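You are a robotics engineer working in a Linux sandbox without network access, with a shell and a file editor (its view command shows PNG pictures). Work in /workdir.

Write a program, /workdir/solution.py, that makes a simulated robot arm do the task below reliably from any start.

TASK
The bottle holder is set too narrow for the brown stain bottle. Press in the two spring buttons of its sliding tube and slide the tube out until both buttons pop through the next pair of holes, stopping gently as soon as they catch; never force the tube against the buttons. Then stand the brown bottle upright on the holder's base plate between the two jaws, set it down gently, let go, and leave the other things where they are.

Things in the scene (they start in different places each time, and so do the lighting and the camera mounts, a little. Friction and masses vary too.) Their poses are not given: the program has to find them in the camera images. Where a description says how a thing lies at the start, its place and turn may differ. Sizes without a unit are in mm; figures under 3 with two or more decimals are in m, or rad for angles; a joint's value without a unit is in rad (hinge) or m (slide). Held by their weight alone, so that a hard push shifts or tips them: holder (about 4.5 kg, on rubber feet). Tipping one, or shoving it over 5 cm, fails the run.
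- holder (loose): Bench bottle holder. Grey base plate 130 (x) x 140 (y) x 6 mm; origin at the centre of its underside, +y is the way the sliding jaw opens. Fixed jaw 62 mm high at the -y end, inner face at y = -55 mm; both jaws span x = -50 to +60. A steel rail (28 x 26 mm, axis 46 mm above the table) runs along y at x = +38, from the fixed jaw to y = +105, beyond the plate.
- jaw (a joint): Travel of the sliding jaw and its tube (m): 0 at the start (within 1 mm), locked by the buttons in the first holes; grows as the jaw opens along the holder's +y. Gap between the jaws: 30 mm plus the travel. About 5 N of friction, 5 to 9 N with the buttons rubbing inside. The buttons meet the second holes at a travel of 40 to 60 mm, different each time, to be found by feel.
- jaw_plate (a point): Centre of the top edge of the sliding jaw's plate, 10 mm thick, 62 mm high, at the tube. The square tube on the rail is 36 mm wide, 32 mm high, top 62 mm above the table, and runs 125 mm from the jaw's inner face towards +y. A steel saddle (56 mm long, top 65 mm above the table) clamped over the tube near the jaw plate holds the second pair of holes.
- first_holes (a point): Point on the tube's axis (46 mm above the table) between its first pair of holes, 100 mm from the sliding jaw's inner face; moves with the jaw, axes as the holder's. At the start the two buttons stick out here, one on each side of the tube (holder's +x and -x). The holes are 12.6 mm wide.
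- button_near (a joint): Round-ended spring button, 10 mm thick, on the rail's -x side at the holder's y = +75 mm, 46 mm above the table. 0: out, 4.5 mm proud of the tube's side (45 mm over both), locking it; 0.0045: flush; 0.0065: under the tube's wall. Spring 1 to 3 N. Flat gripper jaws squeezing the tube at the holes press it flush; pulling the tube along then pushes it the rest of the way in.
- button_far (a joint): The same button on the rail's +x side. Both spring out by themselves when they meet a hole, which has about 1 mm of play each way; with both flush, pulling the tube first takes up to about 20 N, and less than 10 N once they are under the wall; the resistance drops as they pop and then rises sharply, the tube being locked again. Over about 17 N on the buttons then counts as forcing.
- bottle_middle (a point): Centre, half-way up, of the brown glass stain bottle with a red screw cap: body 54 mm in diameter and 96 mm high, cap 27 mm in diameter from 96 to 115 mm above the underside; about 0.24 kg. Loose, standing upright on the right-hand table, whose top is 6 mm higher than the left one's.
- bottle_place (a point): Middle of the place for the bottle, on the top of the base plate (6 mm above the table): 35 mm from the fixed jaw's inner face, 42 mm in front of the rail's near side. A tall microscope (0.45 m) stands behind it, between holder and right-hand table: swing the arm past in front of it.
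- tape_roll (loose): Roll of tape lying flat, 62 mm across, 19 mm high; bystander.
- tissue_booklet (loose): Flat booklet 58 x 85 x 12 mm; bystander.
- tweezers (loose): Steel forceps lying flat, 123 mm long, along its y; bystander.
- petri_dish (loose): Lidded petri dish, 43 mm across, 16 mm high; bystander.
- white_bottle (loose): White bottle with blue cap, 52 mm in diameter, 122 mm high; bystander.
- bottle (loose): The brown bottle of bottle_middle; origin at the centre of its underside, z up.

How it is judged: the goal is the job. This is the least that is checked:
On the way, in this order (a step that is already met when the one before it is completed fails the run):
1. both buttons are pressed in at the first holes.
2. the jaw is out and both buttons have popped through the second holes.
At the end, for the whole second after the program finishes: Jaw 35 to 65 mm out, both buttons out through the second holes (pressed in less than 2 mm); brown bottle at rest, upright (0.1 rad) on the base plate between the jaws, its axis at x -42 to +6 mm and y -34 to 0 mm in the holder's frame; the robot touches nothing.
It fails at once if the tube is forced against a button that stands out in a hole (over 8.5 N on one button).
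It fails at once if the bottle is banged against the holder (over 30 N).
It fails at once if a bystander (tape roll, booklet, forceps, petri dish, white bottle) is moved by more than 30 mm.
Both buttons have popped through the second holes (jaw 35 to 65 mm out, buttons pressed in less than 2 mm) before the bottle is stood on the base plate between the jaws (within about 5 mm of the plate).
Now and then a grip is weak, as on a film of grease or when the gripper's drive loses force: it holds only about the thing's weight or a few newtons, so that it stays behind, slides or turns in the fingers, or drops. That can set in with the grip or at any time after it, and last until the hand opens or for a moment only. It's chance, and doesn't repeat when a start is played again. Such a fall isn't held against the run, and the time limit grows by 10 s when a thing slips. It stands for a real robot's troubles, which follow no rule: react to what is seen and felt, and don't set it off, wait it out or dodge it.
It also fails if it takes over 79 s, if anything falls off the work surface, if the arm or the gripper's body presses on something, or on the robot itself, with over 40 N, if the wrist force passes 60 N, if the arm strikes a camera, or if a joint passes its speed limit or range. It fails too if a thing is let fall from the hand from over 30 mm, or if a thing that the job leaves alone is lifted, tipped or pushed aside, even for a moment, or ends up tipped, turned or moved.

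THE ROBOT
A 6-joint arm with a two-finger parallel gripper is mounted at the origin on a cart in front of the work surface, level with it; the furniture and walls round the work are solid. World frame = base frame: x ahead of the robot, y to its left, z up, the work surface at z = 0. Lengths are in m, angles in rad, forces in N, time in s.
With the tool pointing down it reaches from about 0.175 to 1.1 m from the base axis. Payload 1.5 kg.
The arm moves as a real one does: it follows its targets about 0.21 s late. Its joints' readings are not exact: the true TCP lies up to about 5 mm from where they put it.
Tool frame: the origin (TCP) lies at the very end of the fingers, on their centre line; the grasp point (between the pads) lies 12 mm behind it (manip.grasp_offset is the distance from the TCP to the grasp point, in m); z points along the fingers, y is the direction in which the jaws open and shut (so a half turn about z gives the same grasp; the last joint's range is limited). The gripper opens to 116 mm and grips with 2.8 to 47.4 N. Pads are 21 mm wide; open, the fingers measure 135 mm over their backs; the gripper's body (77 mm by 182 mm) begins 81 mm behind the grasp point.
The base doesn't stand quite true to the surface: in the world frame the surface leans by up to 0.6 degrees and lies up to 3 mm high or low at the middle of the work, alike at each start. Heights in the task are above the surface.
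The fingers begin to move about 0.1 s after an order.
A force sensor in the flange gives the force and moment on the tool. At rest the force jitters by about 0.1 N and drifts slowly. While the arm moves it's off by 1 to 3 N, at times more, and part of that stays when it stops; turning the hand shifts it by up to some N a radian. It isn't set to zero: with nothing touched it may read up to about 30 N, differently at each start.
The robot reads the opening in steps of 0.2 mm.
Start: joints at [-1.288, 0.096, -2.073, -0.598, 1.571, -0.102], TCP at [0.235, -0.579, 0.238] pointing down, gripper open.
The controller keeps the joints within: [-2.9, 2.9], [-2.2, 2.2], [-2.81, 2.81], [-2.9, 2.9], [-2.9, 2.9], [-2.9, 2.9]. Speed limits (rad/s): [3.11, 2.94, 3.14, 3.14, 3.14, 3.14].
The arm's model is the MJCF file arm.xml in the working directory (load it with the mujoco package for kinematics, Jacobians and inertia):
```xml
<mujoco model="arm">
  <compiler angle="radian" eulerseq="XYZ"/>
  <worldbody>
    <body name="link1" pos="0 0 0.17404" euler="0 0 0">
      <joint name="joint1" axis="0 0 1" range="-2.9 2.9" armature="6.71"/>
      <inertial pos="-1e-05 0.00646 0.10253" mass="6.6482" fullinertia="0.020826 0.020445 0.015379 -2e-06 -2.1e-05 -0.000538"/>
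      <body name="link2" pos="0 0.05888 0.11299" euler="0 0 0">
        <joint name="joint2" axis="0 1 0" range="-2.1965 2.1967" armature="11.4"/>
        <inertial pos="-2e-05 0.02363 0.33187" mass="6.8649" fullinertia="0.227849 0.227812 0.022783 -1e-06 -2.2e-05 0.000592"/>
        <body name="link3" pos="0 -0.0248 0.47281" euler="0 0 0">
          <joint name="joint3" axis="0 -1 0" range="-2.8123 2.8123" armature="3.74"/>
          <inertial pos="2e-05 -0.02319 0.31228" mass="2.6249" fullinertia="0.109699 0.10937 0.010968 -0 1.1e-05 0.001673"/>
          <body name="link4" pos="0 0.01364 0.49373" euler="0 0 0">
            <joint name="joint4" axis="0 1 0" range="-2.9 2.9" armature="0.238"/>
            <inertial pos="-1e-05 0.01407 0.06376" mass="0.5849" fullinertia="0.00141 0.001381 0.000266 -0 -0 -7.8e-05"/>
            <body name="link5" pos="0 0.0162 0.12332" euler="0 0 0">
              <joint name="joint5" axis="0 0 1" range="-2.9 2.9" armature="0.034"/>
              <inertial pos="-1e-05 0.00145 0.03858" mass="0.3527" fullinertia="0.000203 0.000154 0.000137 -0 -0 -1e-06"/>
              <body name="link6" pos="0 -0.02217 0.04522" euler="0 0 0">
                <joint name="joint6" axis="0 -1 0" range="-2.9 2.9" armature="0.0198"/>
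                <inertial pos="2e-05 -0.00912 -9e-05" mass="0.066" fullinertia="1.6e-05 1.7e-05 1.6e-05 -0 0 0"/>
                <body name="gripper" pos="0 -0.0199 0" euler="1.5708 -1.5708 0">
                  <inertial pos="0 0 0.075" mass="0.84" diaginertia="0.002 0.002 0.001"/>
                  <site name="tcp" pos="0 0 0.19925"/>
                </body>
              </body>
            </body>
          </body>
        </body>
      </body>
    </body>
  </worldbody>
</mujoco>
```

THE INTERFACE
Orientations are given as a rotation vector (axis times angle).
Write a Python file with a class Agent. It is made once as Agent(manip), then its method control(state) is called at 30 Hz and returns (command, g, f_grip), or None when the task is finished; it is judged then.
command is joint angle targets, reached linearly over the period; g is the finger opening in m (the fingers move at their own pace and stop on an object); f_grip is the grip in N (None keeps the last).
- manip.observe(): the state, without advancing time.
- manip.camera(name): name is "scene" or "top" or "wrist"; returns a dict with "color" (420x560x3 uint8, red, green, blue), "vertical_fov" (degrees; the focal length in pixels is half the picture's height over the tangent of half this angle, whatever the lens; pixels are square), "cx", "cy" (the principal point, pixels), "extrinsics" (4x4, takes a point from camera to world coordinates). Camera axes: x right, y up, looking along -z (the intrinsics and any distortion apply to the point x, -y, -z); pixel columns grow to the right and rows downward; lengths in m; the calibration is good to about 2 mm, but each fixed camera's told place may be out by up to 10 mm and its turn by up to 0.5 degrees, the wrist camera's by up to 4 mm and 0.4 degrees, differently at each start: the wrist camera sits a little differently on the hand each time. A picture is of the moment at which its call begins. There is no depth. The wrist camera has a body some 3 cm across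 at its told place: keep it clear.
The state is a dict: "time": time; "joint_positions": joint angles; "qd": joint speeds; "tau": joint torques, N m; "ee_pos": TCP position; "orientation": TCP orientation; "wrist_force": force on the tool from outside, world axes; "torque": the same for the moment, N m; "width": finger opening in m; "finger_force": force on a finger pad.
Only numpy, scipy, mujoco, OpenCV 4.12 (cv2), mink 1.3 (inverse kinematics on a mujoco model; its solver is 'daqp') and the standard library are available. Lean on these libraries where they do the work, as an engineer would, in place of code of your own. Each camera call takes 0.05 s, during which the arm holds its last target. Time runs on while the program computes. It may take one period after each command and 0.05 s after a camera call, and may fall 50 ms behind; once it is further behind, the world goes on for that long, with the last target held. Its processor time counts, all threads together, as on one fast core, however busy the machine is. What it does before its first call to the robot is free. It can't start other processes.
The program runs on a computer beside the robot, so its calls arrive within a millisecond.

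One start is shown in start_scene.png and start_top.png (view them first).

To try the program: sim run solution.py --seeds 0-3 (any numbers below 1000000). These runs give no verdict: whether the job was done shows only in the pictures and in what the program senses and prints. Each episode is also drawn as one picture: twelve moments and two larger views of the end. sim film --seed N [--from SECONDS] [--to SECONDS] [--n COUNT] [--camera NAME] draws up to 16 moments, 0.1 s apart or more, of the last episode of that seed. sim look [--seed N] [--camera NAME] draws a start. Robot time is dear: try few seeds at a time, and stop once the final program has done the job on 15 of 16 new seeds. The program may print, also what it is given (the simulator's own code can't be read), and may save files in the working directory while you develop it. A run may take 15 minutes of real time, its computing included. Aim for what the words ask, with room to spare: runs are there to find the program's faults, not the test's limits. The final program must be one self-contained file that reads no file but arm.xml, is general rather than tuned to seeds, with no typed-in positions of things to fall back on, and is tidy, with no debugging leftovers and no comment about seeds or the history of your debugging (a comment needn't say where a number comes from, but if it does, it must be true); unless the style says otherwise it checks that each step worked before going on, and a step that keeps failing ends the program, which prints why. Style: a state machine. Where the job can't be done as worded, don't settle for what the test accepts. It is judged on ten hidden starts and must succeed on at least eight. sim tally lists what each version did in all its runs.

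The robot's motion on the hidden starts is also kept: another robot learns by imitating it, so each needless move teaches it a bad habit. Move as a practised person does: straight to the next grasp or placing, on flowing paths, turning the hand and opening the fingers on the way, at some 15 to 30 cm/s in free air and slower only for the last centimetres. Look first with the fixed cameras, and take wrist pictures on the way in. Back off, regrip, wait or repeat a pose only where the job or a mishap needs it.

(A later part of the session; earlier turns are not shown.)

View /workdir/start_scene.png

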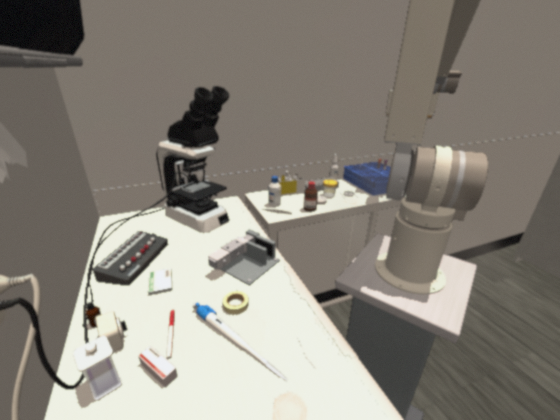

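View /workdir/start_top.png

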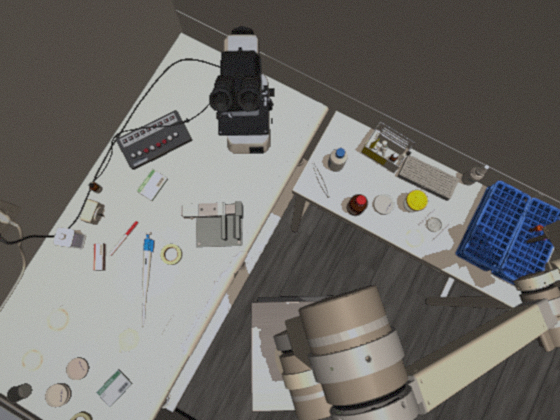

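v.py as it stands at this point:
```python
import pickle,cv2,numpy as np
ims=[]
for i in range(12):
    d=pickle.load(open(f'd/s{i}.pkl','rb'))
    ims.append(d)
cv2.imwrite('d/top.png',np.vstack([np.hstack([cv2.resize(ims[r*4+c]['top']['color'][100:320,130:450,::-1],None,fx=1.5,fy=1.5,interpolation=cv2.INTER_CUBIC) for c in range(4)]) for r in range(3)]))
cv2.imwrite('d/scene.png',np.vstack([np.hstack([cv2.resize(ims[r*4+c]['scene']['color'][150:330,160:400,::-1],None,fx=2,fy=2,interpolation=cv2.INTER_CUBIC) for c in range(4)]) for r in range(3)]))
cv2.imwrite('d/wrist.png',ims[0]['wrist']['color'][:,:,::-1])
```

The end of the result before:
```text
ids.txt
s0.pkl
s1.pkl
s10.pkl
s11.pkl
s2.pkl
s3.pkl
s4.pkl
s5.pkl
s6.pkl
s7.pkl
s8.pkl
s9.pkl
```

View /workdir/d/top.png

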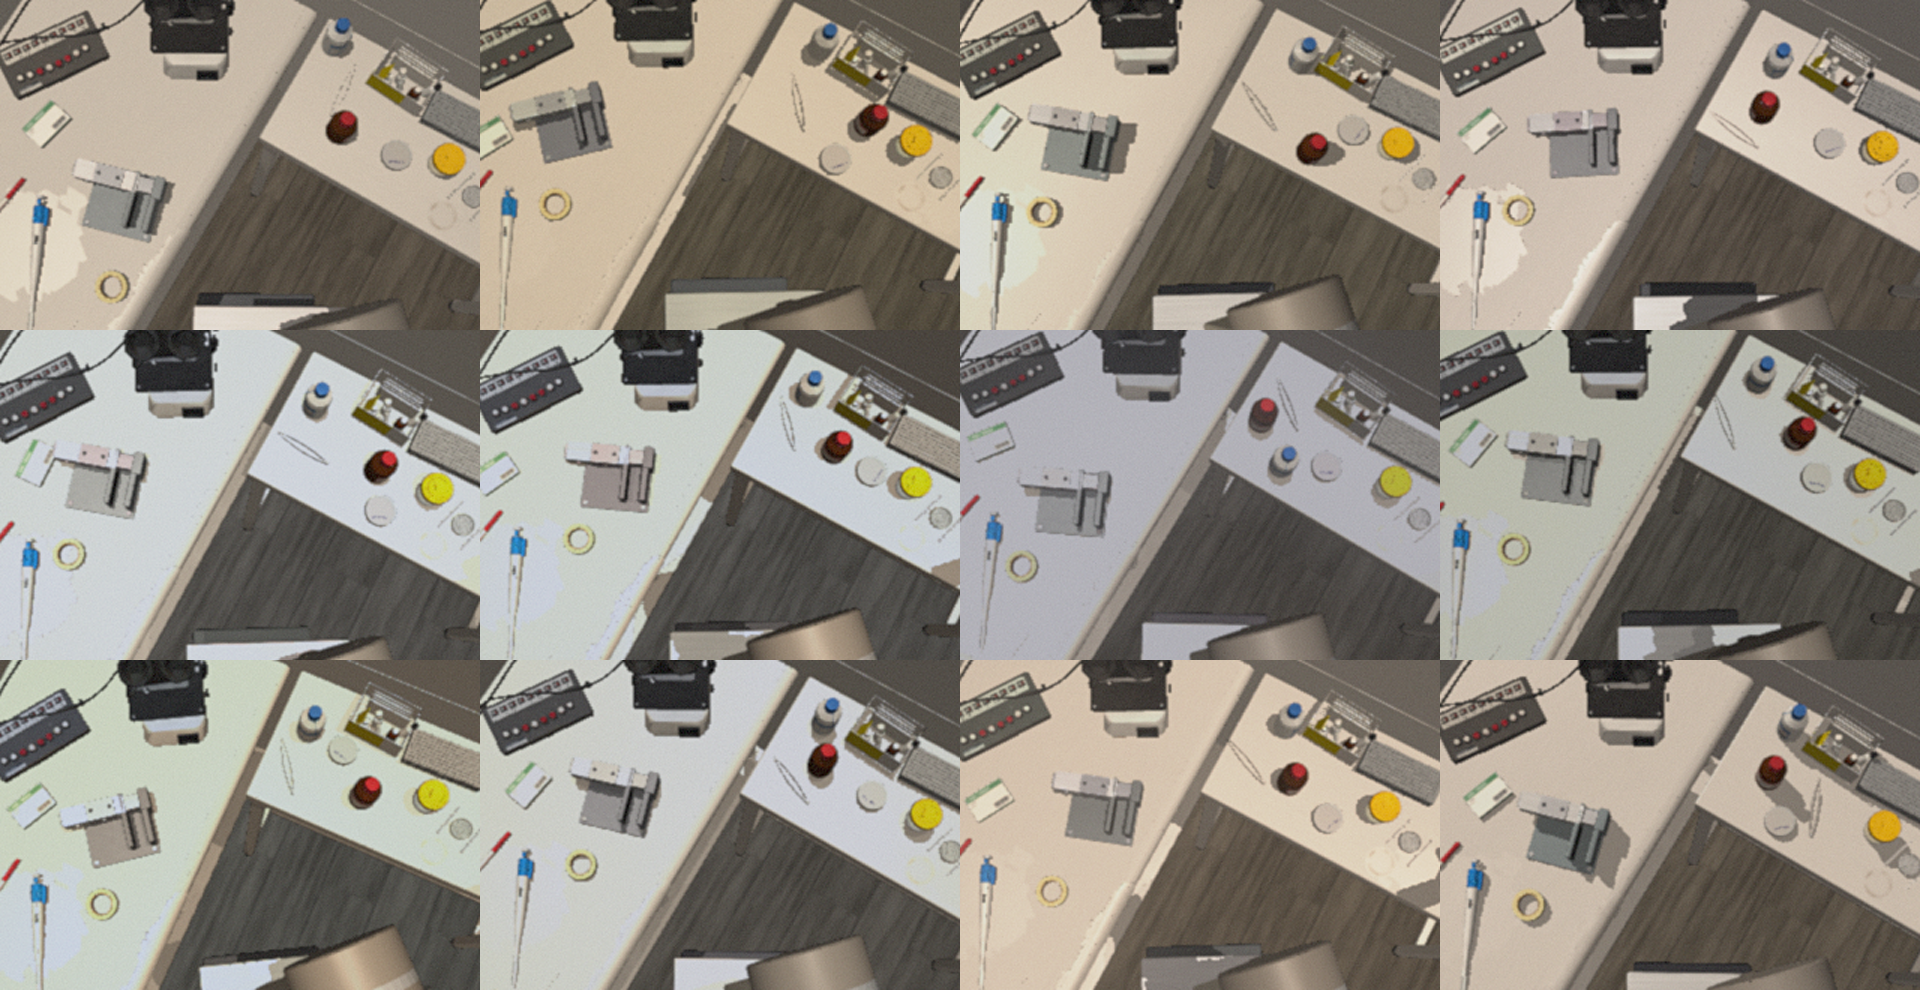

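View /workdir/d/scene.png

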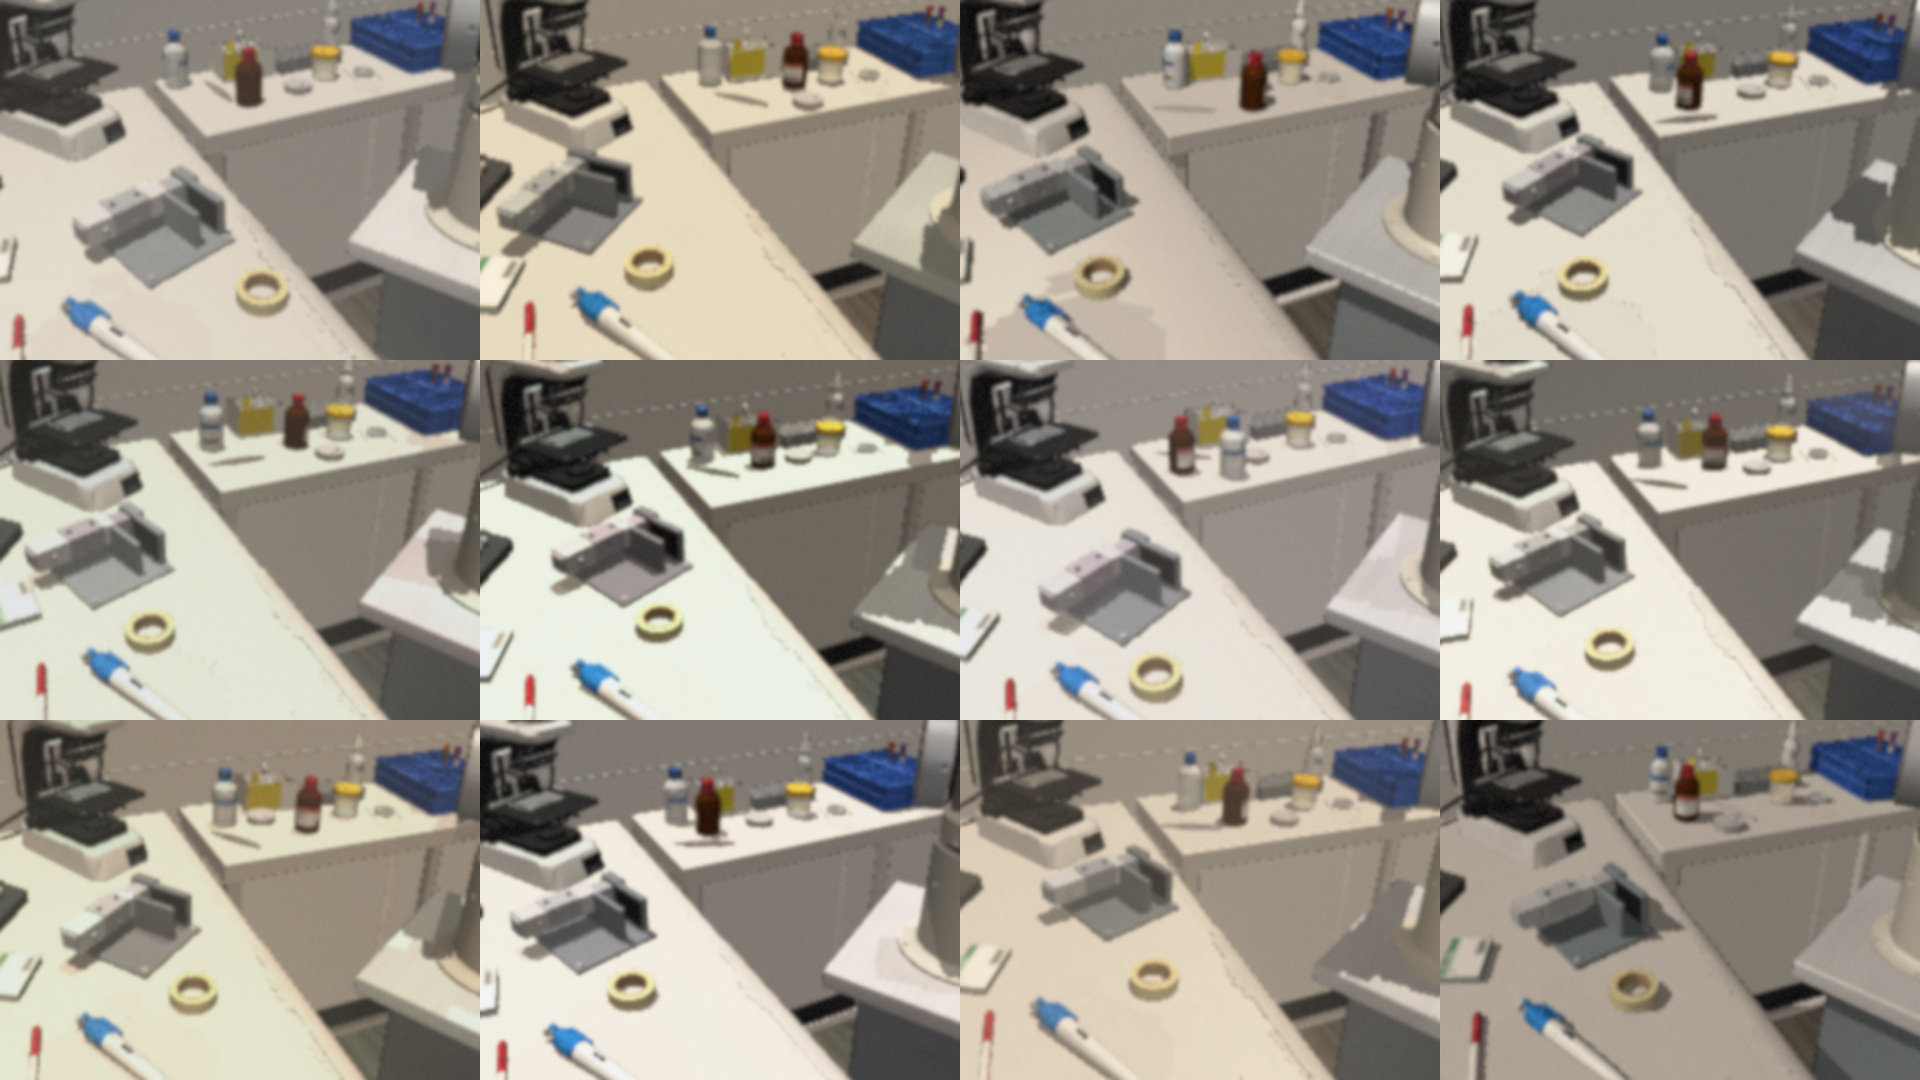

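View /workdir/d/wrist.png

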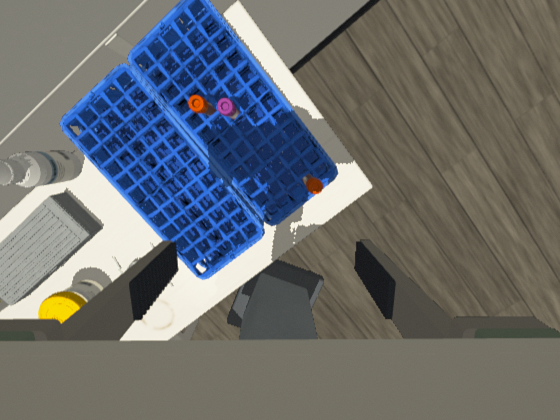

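```bash
cd /workdir; cat > u.py <<'E'
import pickle,cv2,numpy as np
np.set_printoptions(precision=4,suppress=True,linewidth=160)
def load(i): return pickle.load(open(f'd/s{i}.pkl','rb'))
def foc(c): return 210/np.tan(np.radians(c['vertical_fov'])/2)
def proj(c,P):
    E=c['extrinsics'];p=(np.asarray(P)-E[:3,3])@E[:3,:3];f=foc(c)
    return np.stack([c['cx']+f*p[...,0]/-p[...,2],c['cy']-f*p[...,1]/-p[...,2]],-1)
def ray(c,u,v):
    f=foc(c);d=c['extrinsics'][:3,:3]@np.array([(u-c['cx'])/f,-(v-c['cy'])/f,-1]);return c['extrinsics'][:3,3],d
def back(c,u,v,z):
    o,d=ray(c,u,v);return o+d*(z-o[2])/d[2]
def tri(*a):
    A=np.zeros((3,3));b=np.zeros(3)
    for c,u,v in a:
        o,d=ray(c,u,v);d=d/np.linalg.norm(d);M=np.eye(3)-np.outer(d,d);A+=M;b+=M@o
    return np.linalg.solve(A,b)
E
python - <<'E'
from u import *
d=load(0);c=d['top']
X,Y=np.meshgrid(np.arange(0.9,0,-0.001),np.arange(0.7,-0.7,-0.001),indexing='ij')
uv=proj(c,np.stack([X,Y,0*X],-1)).astype('f4')
im=cv2.remap(c['color'][:,:,::-1],uv[...,0],uv[...,1],cv2.INTER_CUBIC)
for i in range(0,900,100): cv2.line(im,(0,i),(1400,i),(0,255,0));cv2.putText(im,f'{0.9-i/1000:.1f}',(0,i+12),0,.5,(0,255,255))
for i in range(0,1400,100): cv2.line(im,(i,0),(i,900),(0,255,0));cv2.putText(im,f'{0.7-i/1000:.1f}',(i,890),0,.5,(0,255,255))
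cv2.imwrite('d/a.png',im)
cv2.imwrite('d/b.png',np.hstack([cv2.resize(d[k]['color'][:,:,::-1],None,fx=2,fy=2,interpolation=cv2.INTER_CUBIC)[:,:950] for k in('top','scene')]))
E
```

View /workdir/d/a.png

View /workdir/d/b.png

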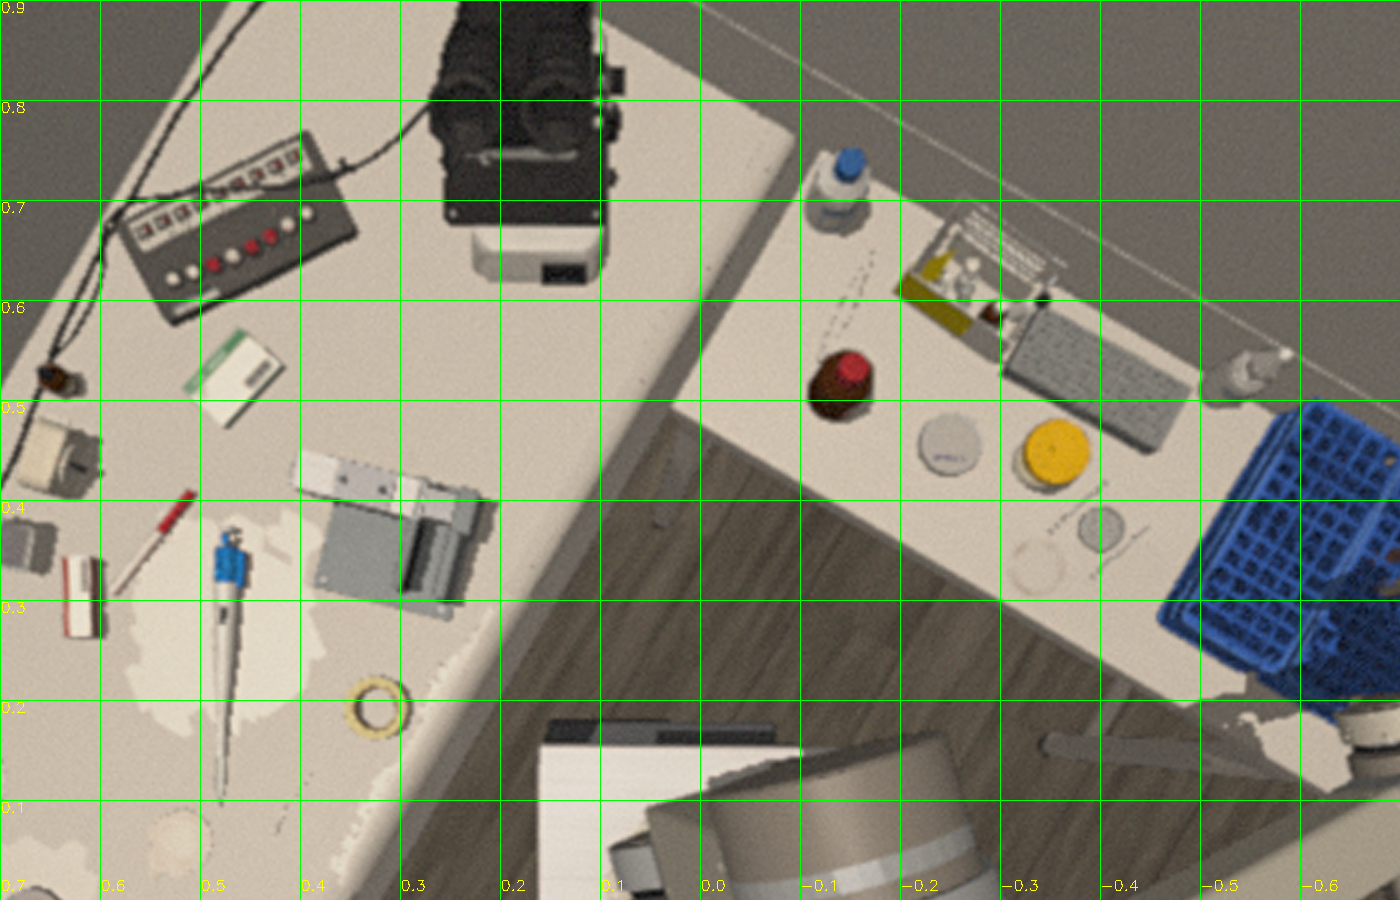

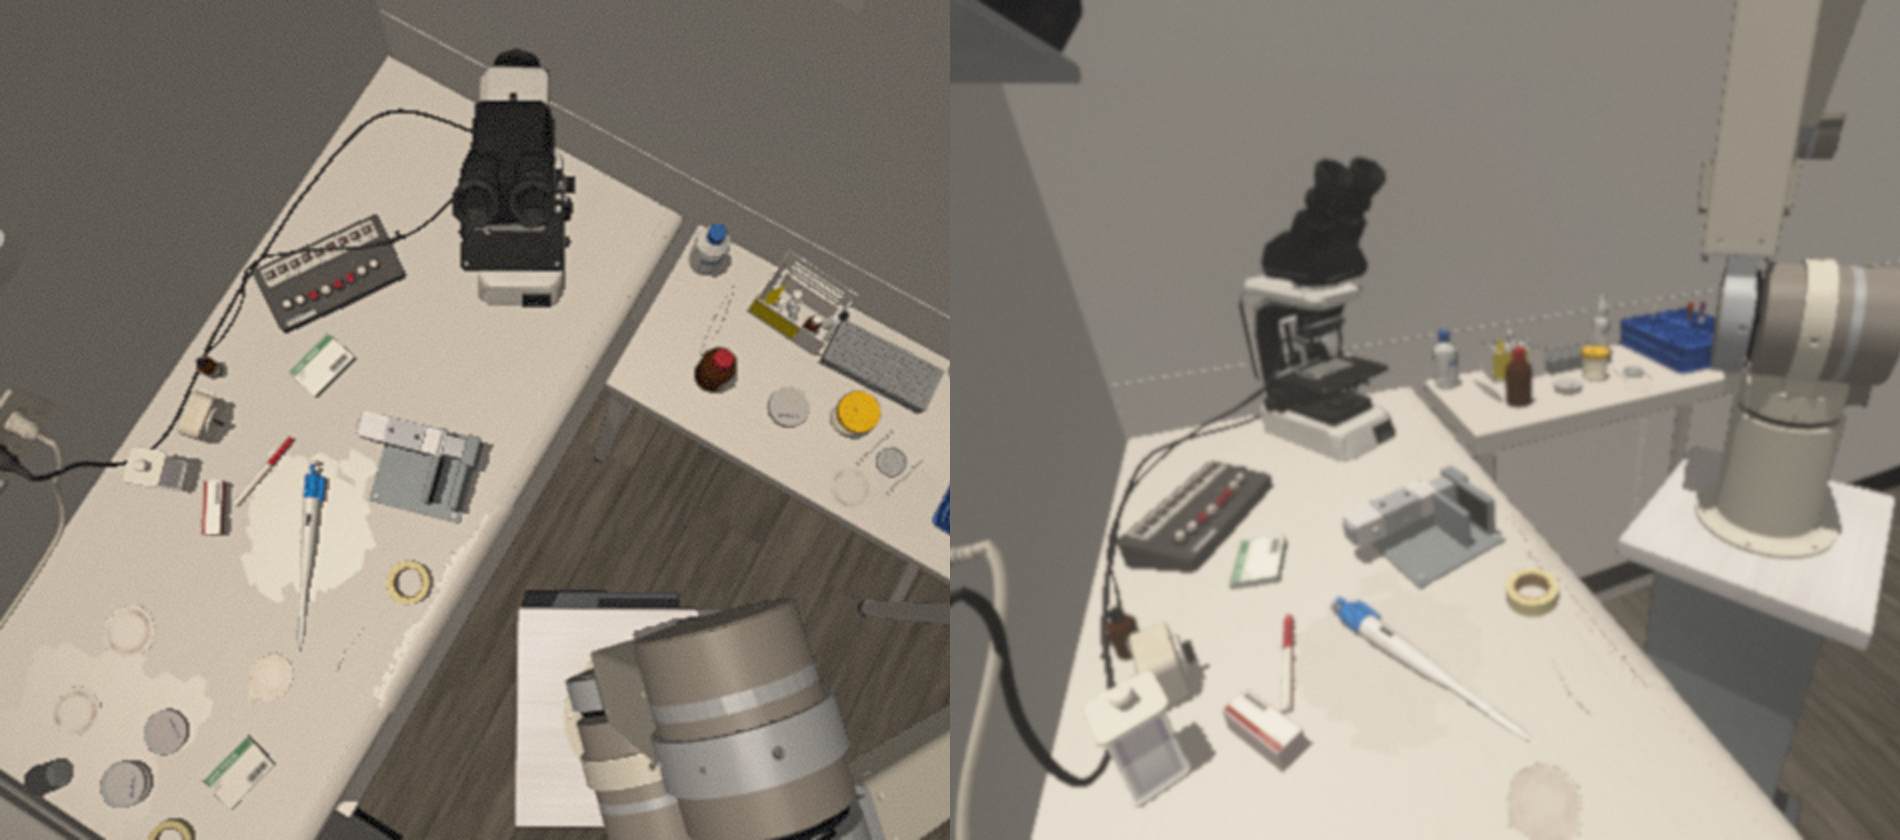

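```bash
cd /workdir; python - <<'E'
from u import *
d=load(0);t,s=d['top'],d['scene']
print(tri((t,239,98),(s,190,83)),tri((t,267,98),(s,209,83)),tri((t,281,134),(s,219,184)), tri((t,362,179),(s,284.5,175)))
E
cat > ex.py <<'E'
import numpy as np, pickle, mujoco, mink
from scipy.spatial.transform import Rotation as Ro
from scipy.interpolate import make_interp_spline
def Rt(yaw):
    y=np.array([np.cos(yaw),np.sin(yaw),0]);z=np.array([0,0,-1.]);return np.c_[np.cross(y,z),y,z]
class Agent:
    def __init__(s,m):
        s.m=m;s.mod=mujoco.MjModel.from_xml_path('arm.xml');s.cf=mink.Configuration(s.mod)
        s.task=mink.FrameTask('tcp','site',1,.3,lm_damping=0)
        st=m.observe();s.cf.update(st['joint_positions'])
        R=Ro.from_rotvec(st['orientation']).as_matrix();print(R)
        s.p=np.r_[st['ee_pos'],np.arctan2(R[1,1],R[0,1])];print(s.p)
        s.g=.116;s.log=[];s.pics=[];s.gen=s.run()
    def ik(s,p):
        s.task.set_target(mink.SE3.from_rotation_and_translation(mink.SO3.from_matrix(Rt(p[3])),p[:3]))
        for _ in range(4): s.cf.integrate_inplace(mink.solve_ik(s.cf,[s.task],1.,'daqp',damping=1e-8),1.)
        return s.cf.q.copy()
    def move(s,ts,ps,snap=()):
        z=np.zeros(4);sp=make_interp_spline([0]+ts,[s.p]+ps,k=5,bc_type=([(1,z),(2,z)],[(1,z),(2,z)]))
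        n=int(ts[-1]*30)
        for i in range(1,n+1):
            s.p=sp(ts[-1]*i/n)
            if i in snap: s.snap()
            yield
    def wait(s,t):
        for i in range(int(t*30)): yield
    def snap(s,n='wrist'):
        st=s.m.observe();c=s.m.camera(n);c['st']=st;c['name']=n;s.pics.append(c)
    def run(s):
        y0=s.p[3]; base=0 if abs(y0)<1.57 else np.sign(y0)*np.pi
        yaw=-.245;R=np.array([[np.cos(yaw),-np.sin(yaw),0],[np.sin(yaw),np.cos(yaw),0],[0,0,1]])
        H=lambda *p:np.r_[np.array([.365,.30,0])+R@np.array(p),base+yaw]
        yield from s.move([1.8,3.8],[np.array([.43,-.1,.24,base]),H(.038,.075,.2)],(55,75,85,95))
        yield from s.wait(.6);s.snap()
        for z in(.13,.085):
            yield from s.move([.8],[H(.038,.075,z)]);yield from s.wait(.6);s.snap()
        for g in (.08,.06,.036):
            s.g=g;yield from s.wait(.7);s.snap()
        s.g=.08
        yield from s.move([1.],[H(-.08,.05,.13)]);yield from s.wait(.6);s.snap()
        yield from s.move([1.],[H(-.05,.05,.13)+[0,0,0,-1.2]]);yield from s.wait(.6);s.snap()
        yield from s.move([2.2],[np.array([.51,-.14,.22,base])],(45,55));yield from s.wait(.6);s.snap()
        yield from s.move([.8],[np.array([.51,-.14,.15,base])]);yield from s.wait(.6);s.snap()
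    def control(s,st):
        try: next(s.gen)
        except StopIteration:
            pickle.dump((s.log,s.pics),open('d/ex.pkl','wb'));return None
        q=s.ik(s.p);s.log.append((st,s.p.copy(),q,s.g));return q,s.g,20
E
sim run ex.py --seeds 0; python - <<'E'
from u import *
log,p=pickle.load(open('d/ex.pkl','rb'));print(len(p))
ims=[c['color'][:,:,::-1] for c in p]+[np.zeros((420,560,3),'u1')]*3
cv2.imwrite('d/a.png',np.vstack([np.hstack(ims[r*4:r*4+4]) for r in range(4)]))
E
```

View /workdir/d/a.png

```text
[0.5928 0.1812 0.4611] [0.5902 0.1192 0.4582] [0.6271 0.0904 0.1268] [ 0.4979 -0.1378  0.1126]
seed 0: ran (18.8 s)
  peaks (forces smoothed over 0.04 s; joint_speed as a share of its limit): {'wrist_N': 1.52, 'joint_speed': 0.67}
  printed:
    [[ 3.75372185e-01 -9.26874067e-01 -4.31770975e-04]
     [-9.26872856e-01 -3.75372397e-01  1.50756251e-03]
     [-1.55939550e-03 -1.65700238e-04 -9.99998770e-01]]
    [ 0.23444623 -0.57885061  0.23768776 -2.75679413]
seed 0 drawn, picture: /workdir/pics/film_21_0.png
1 run
16
```

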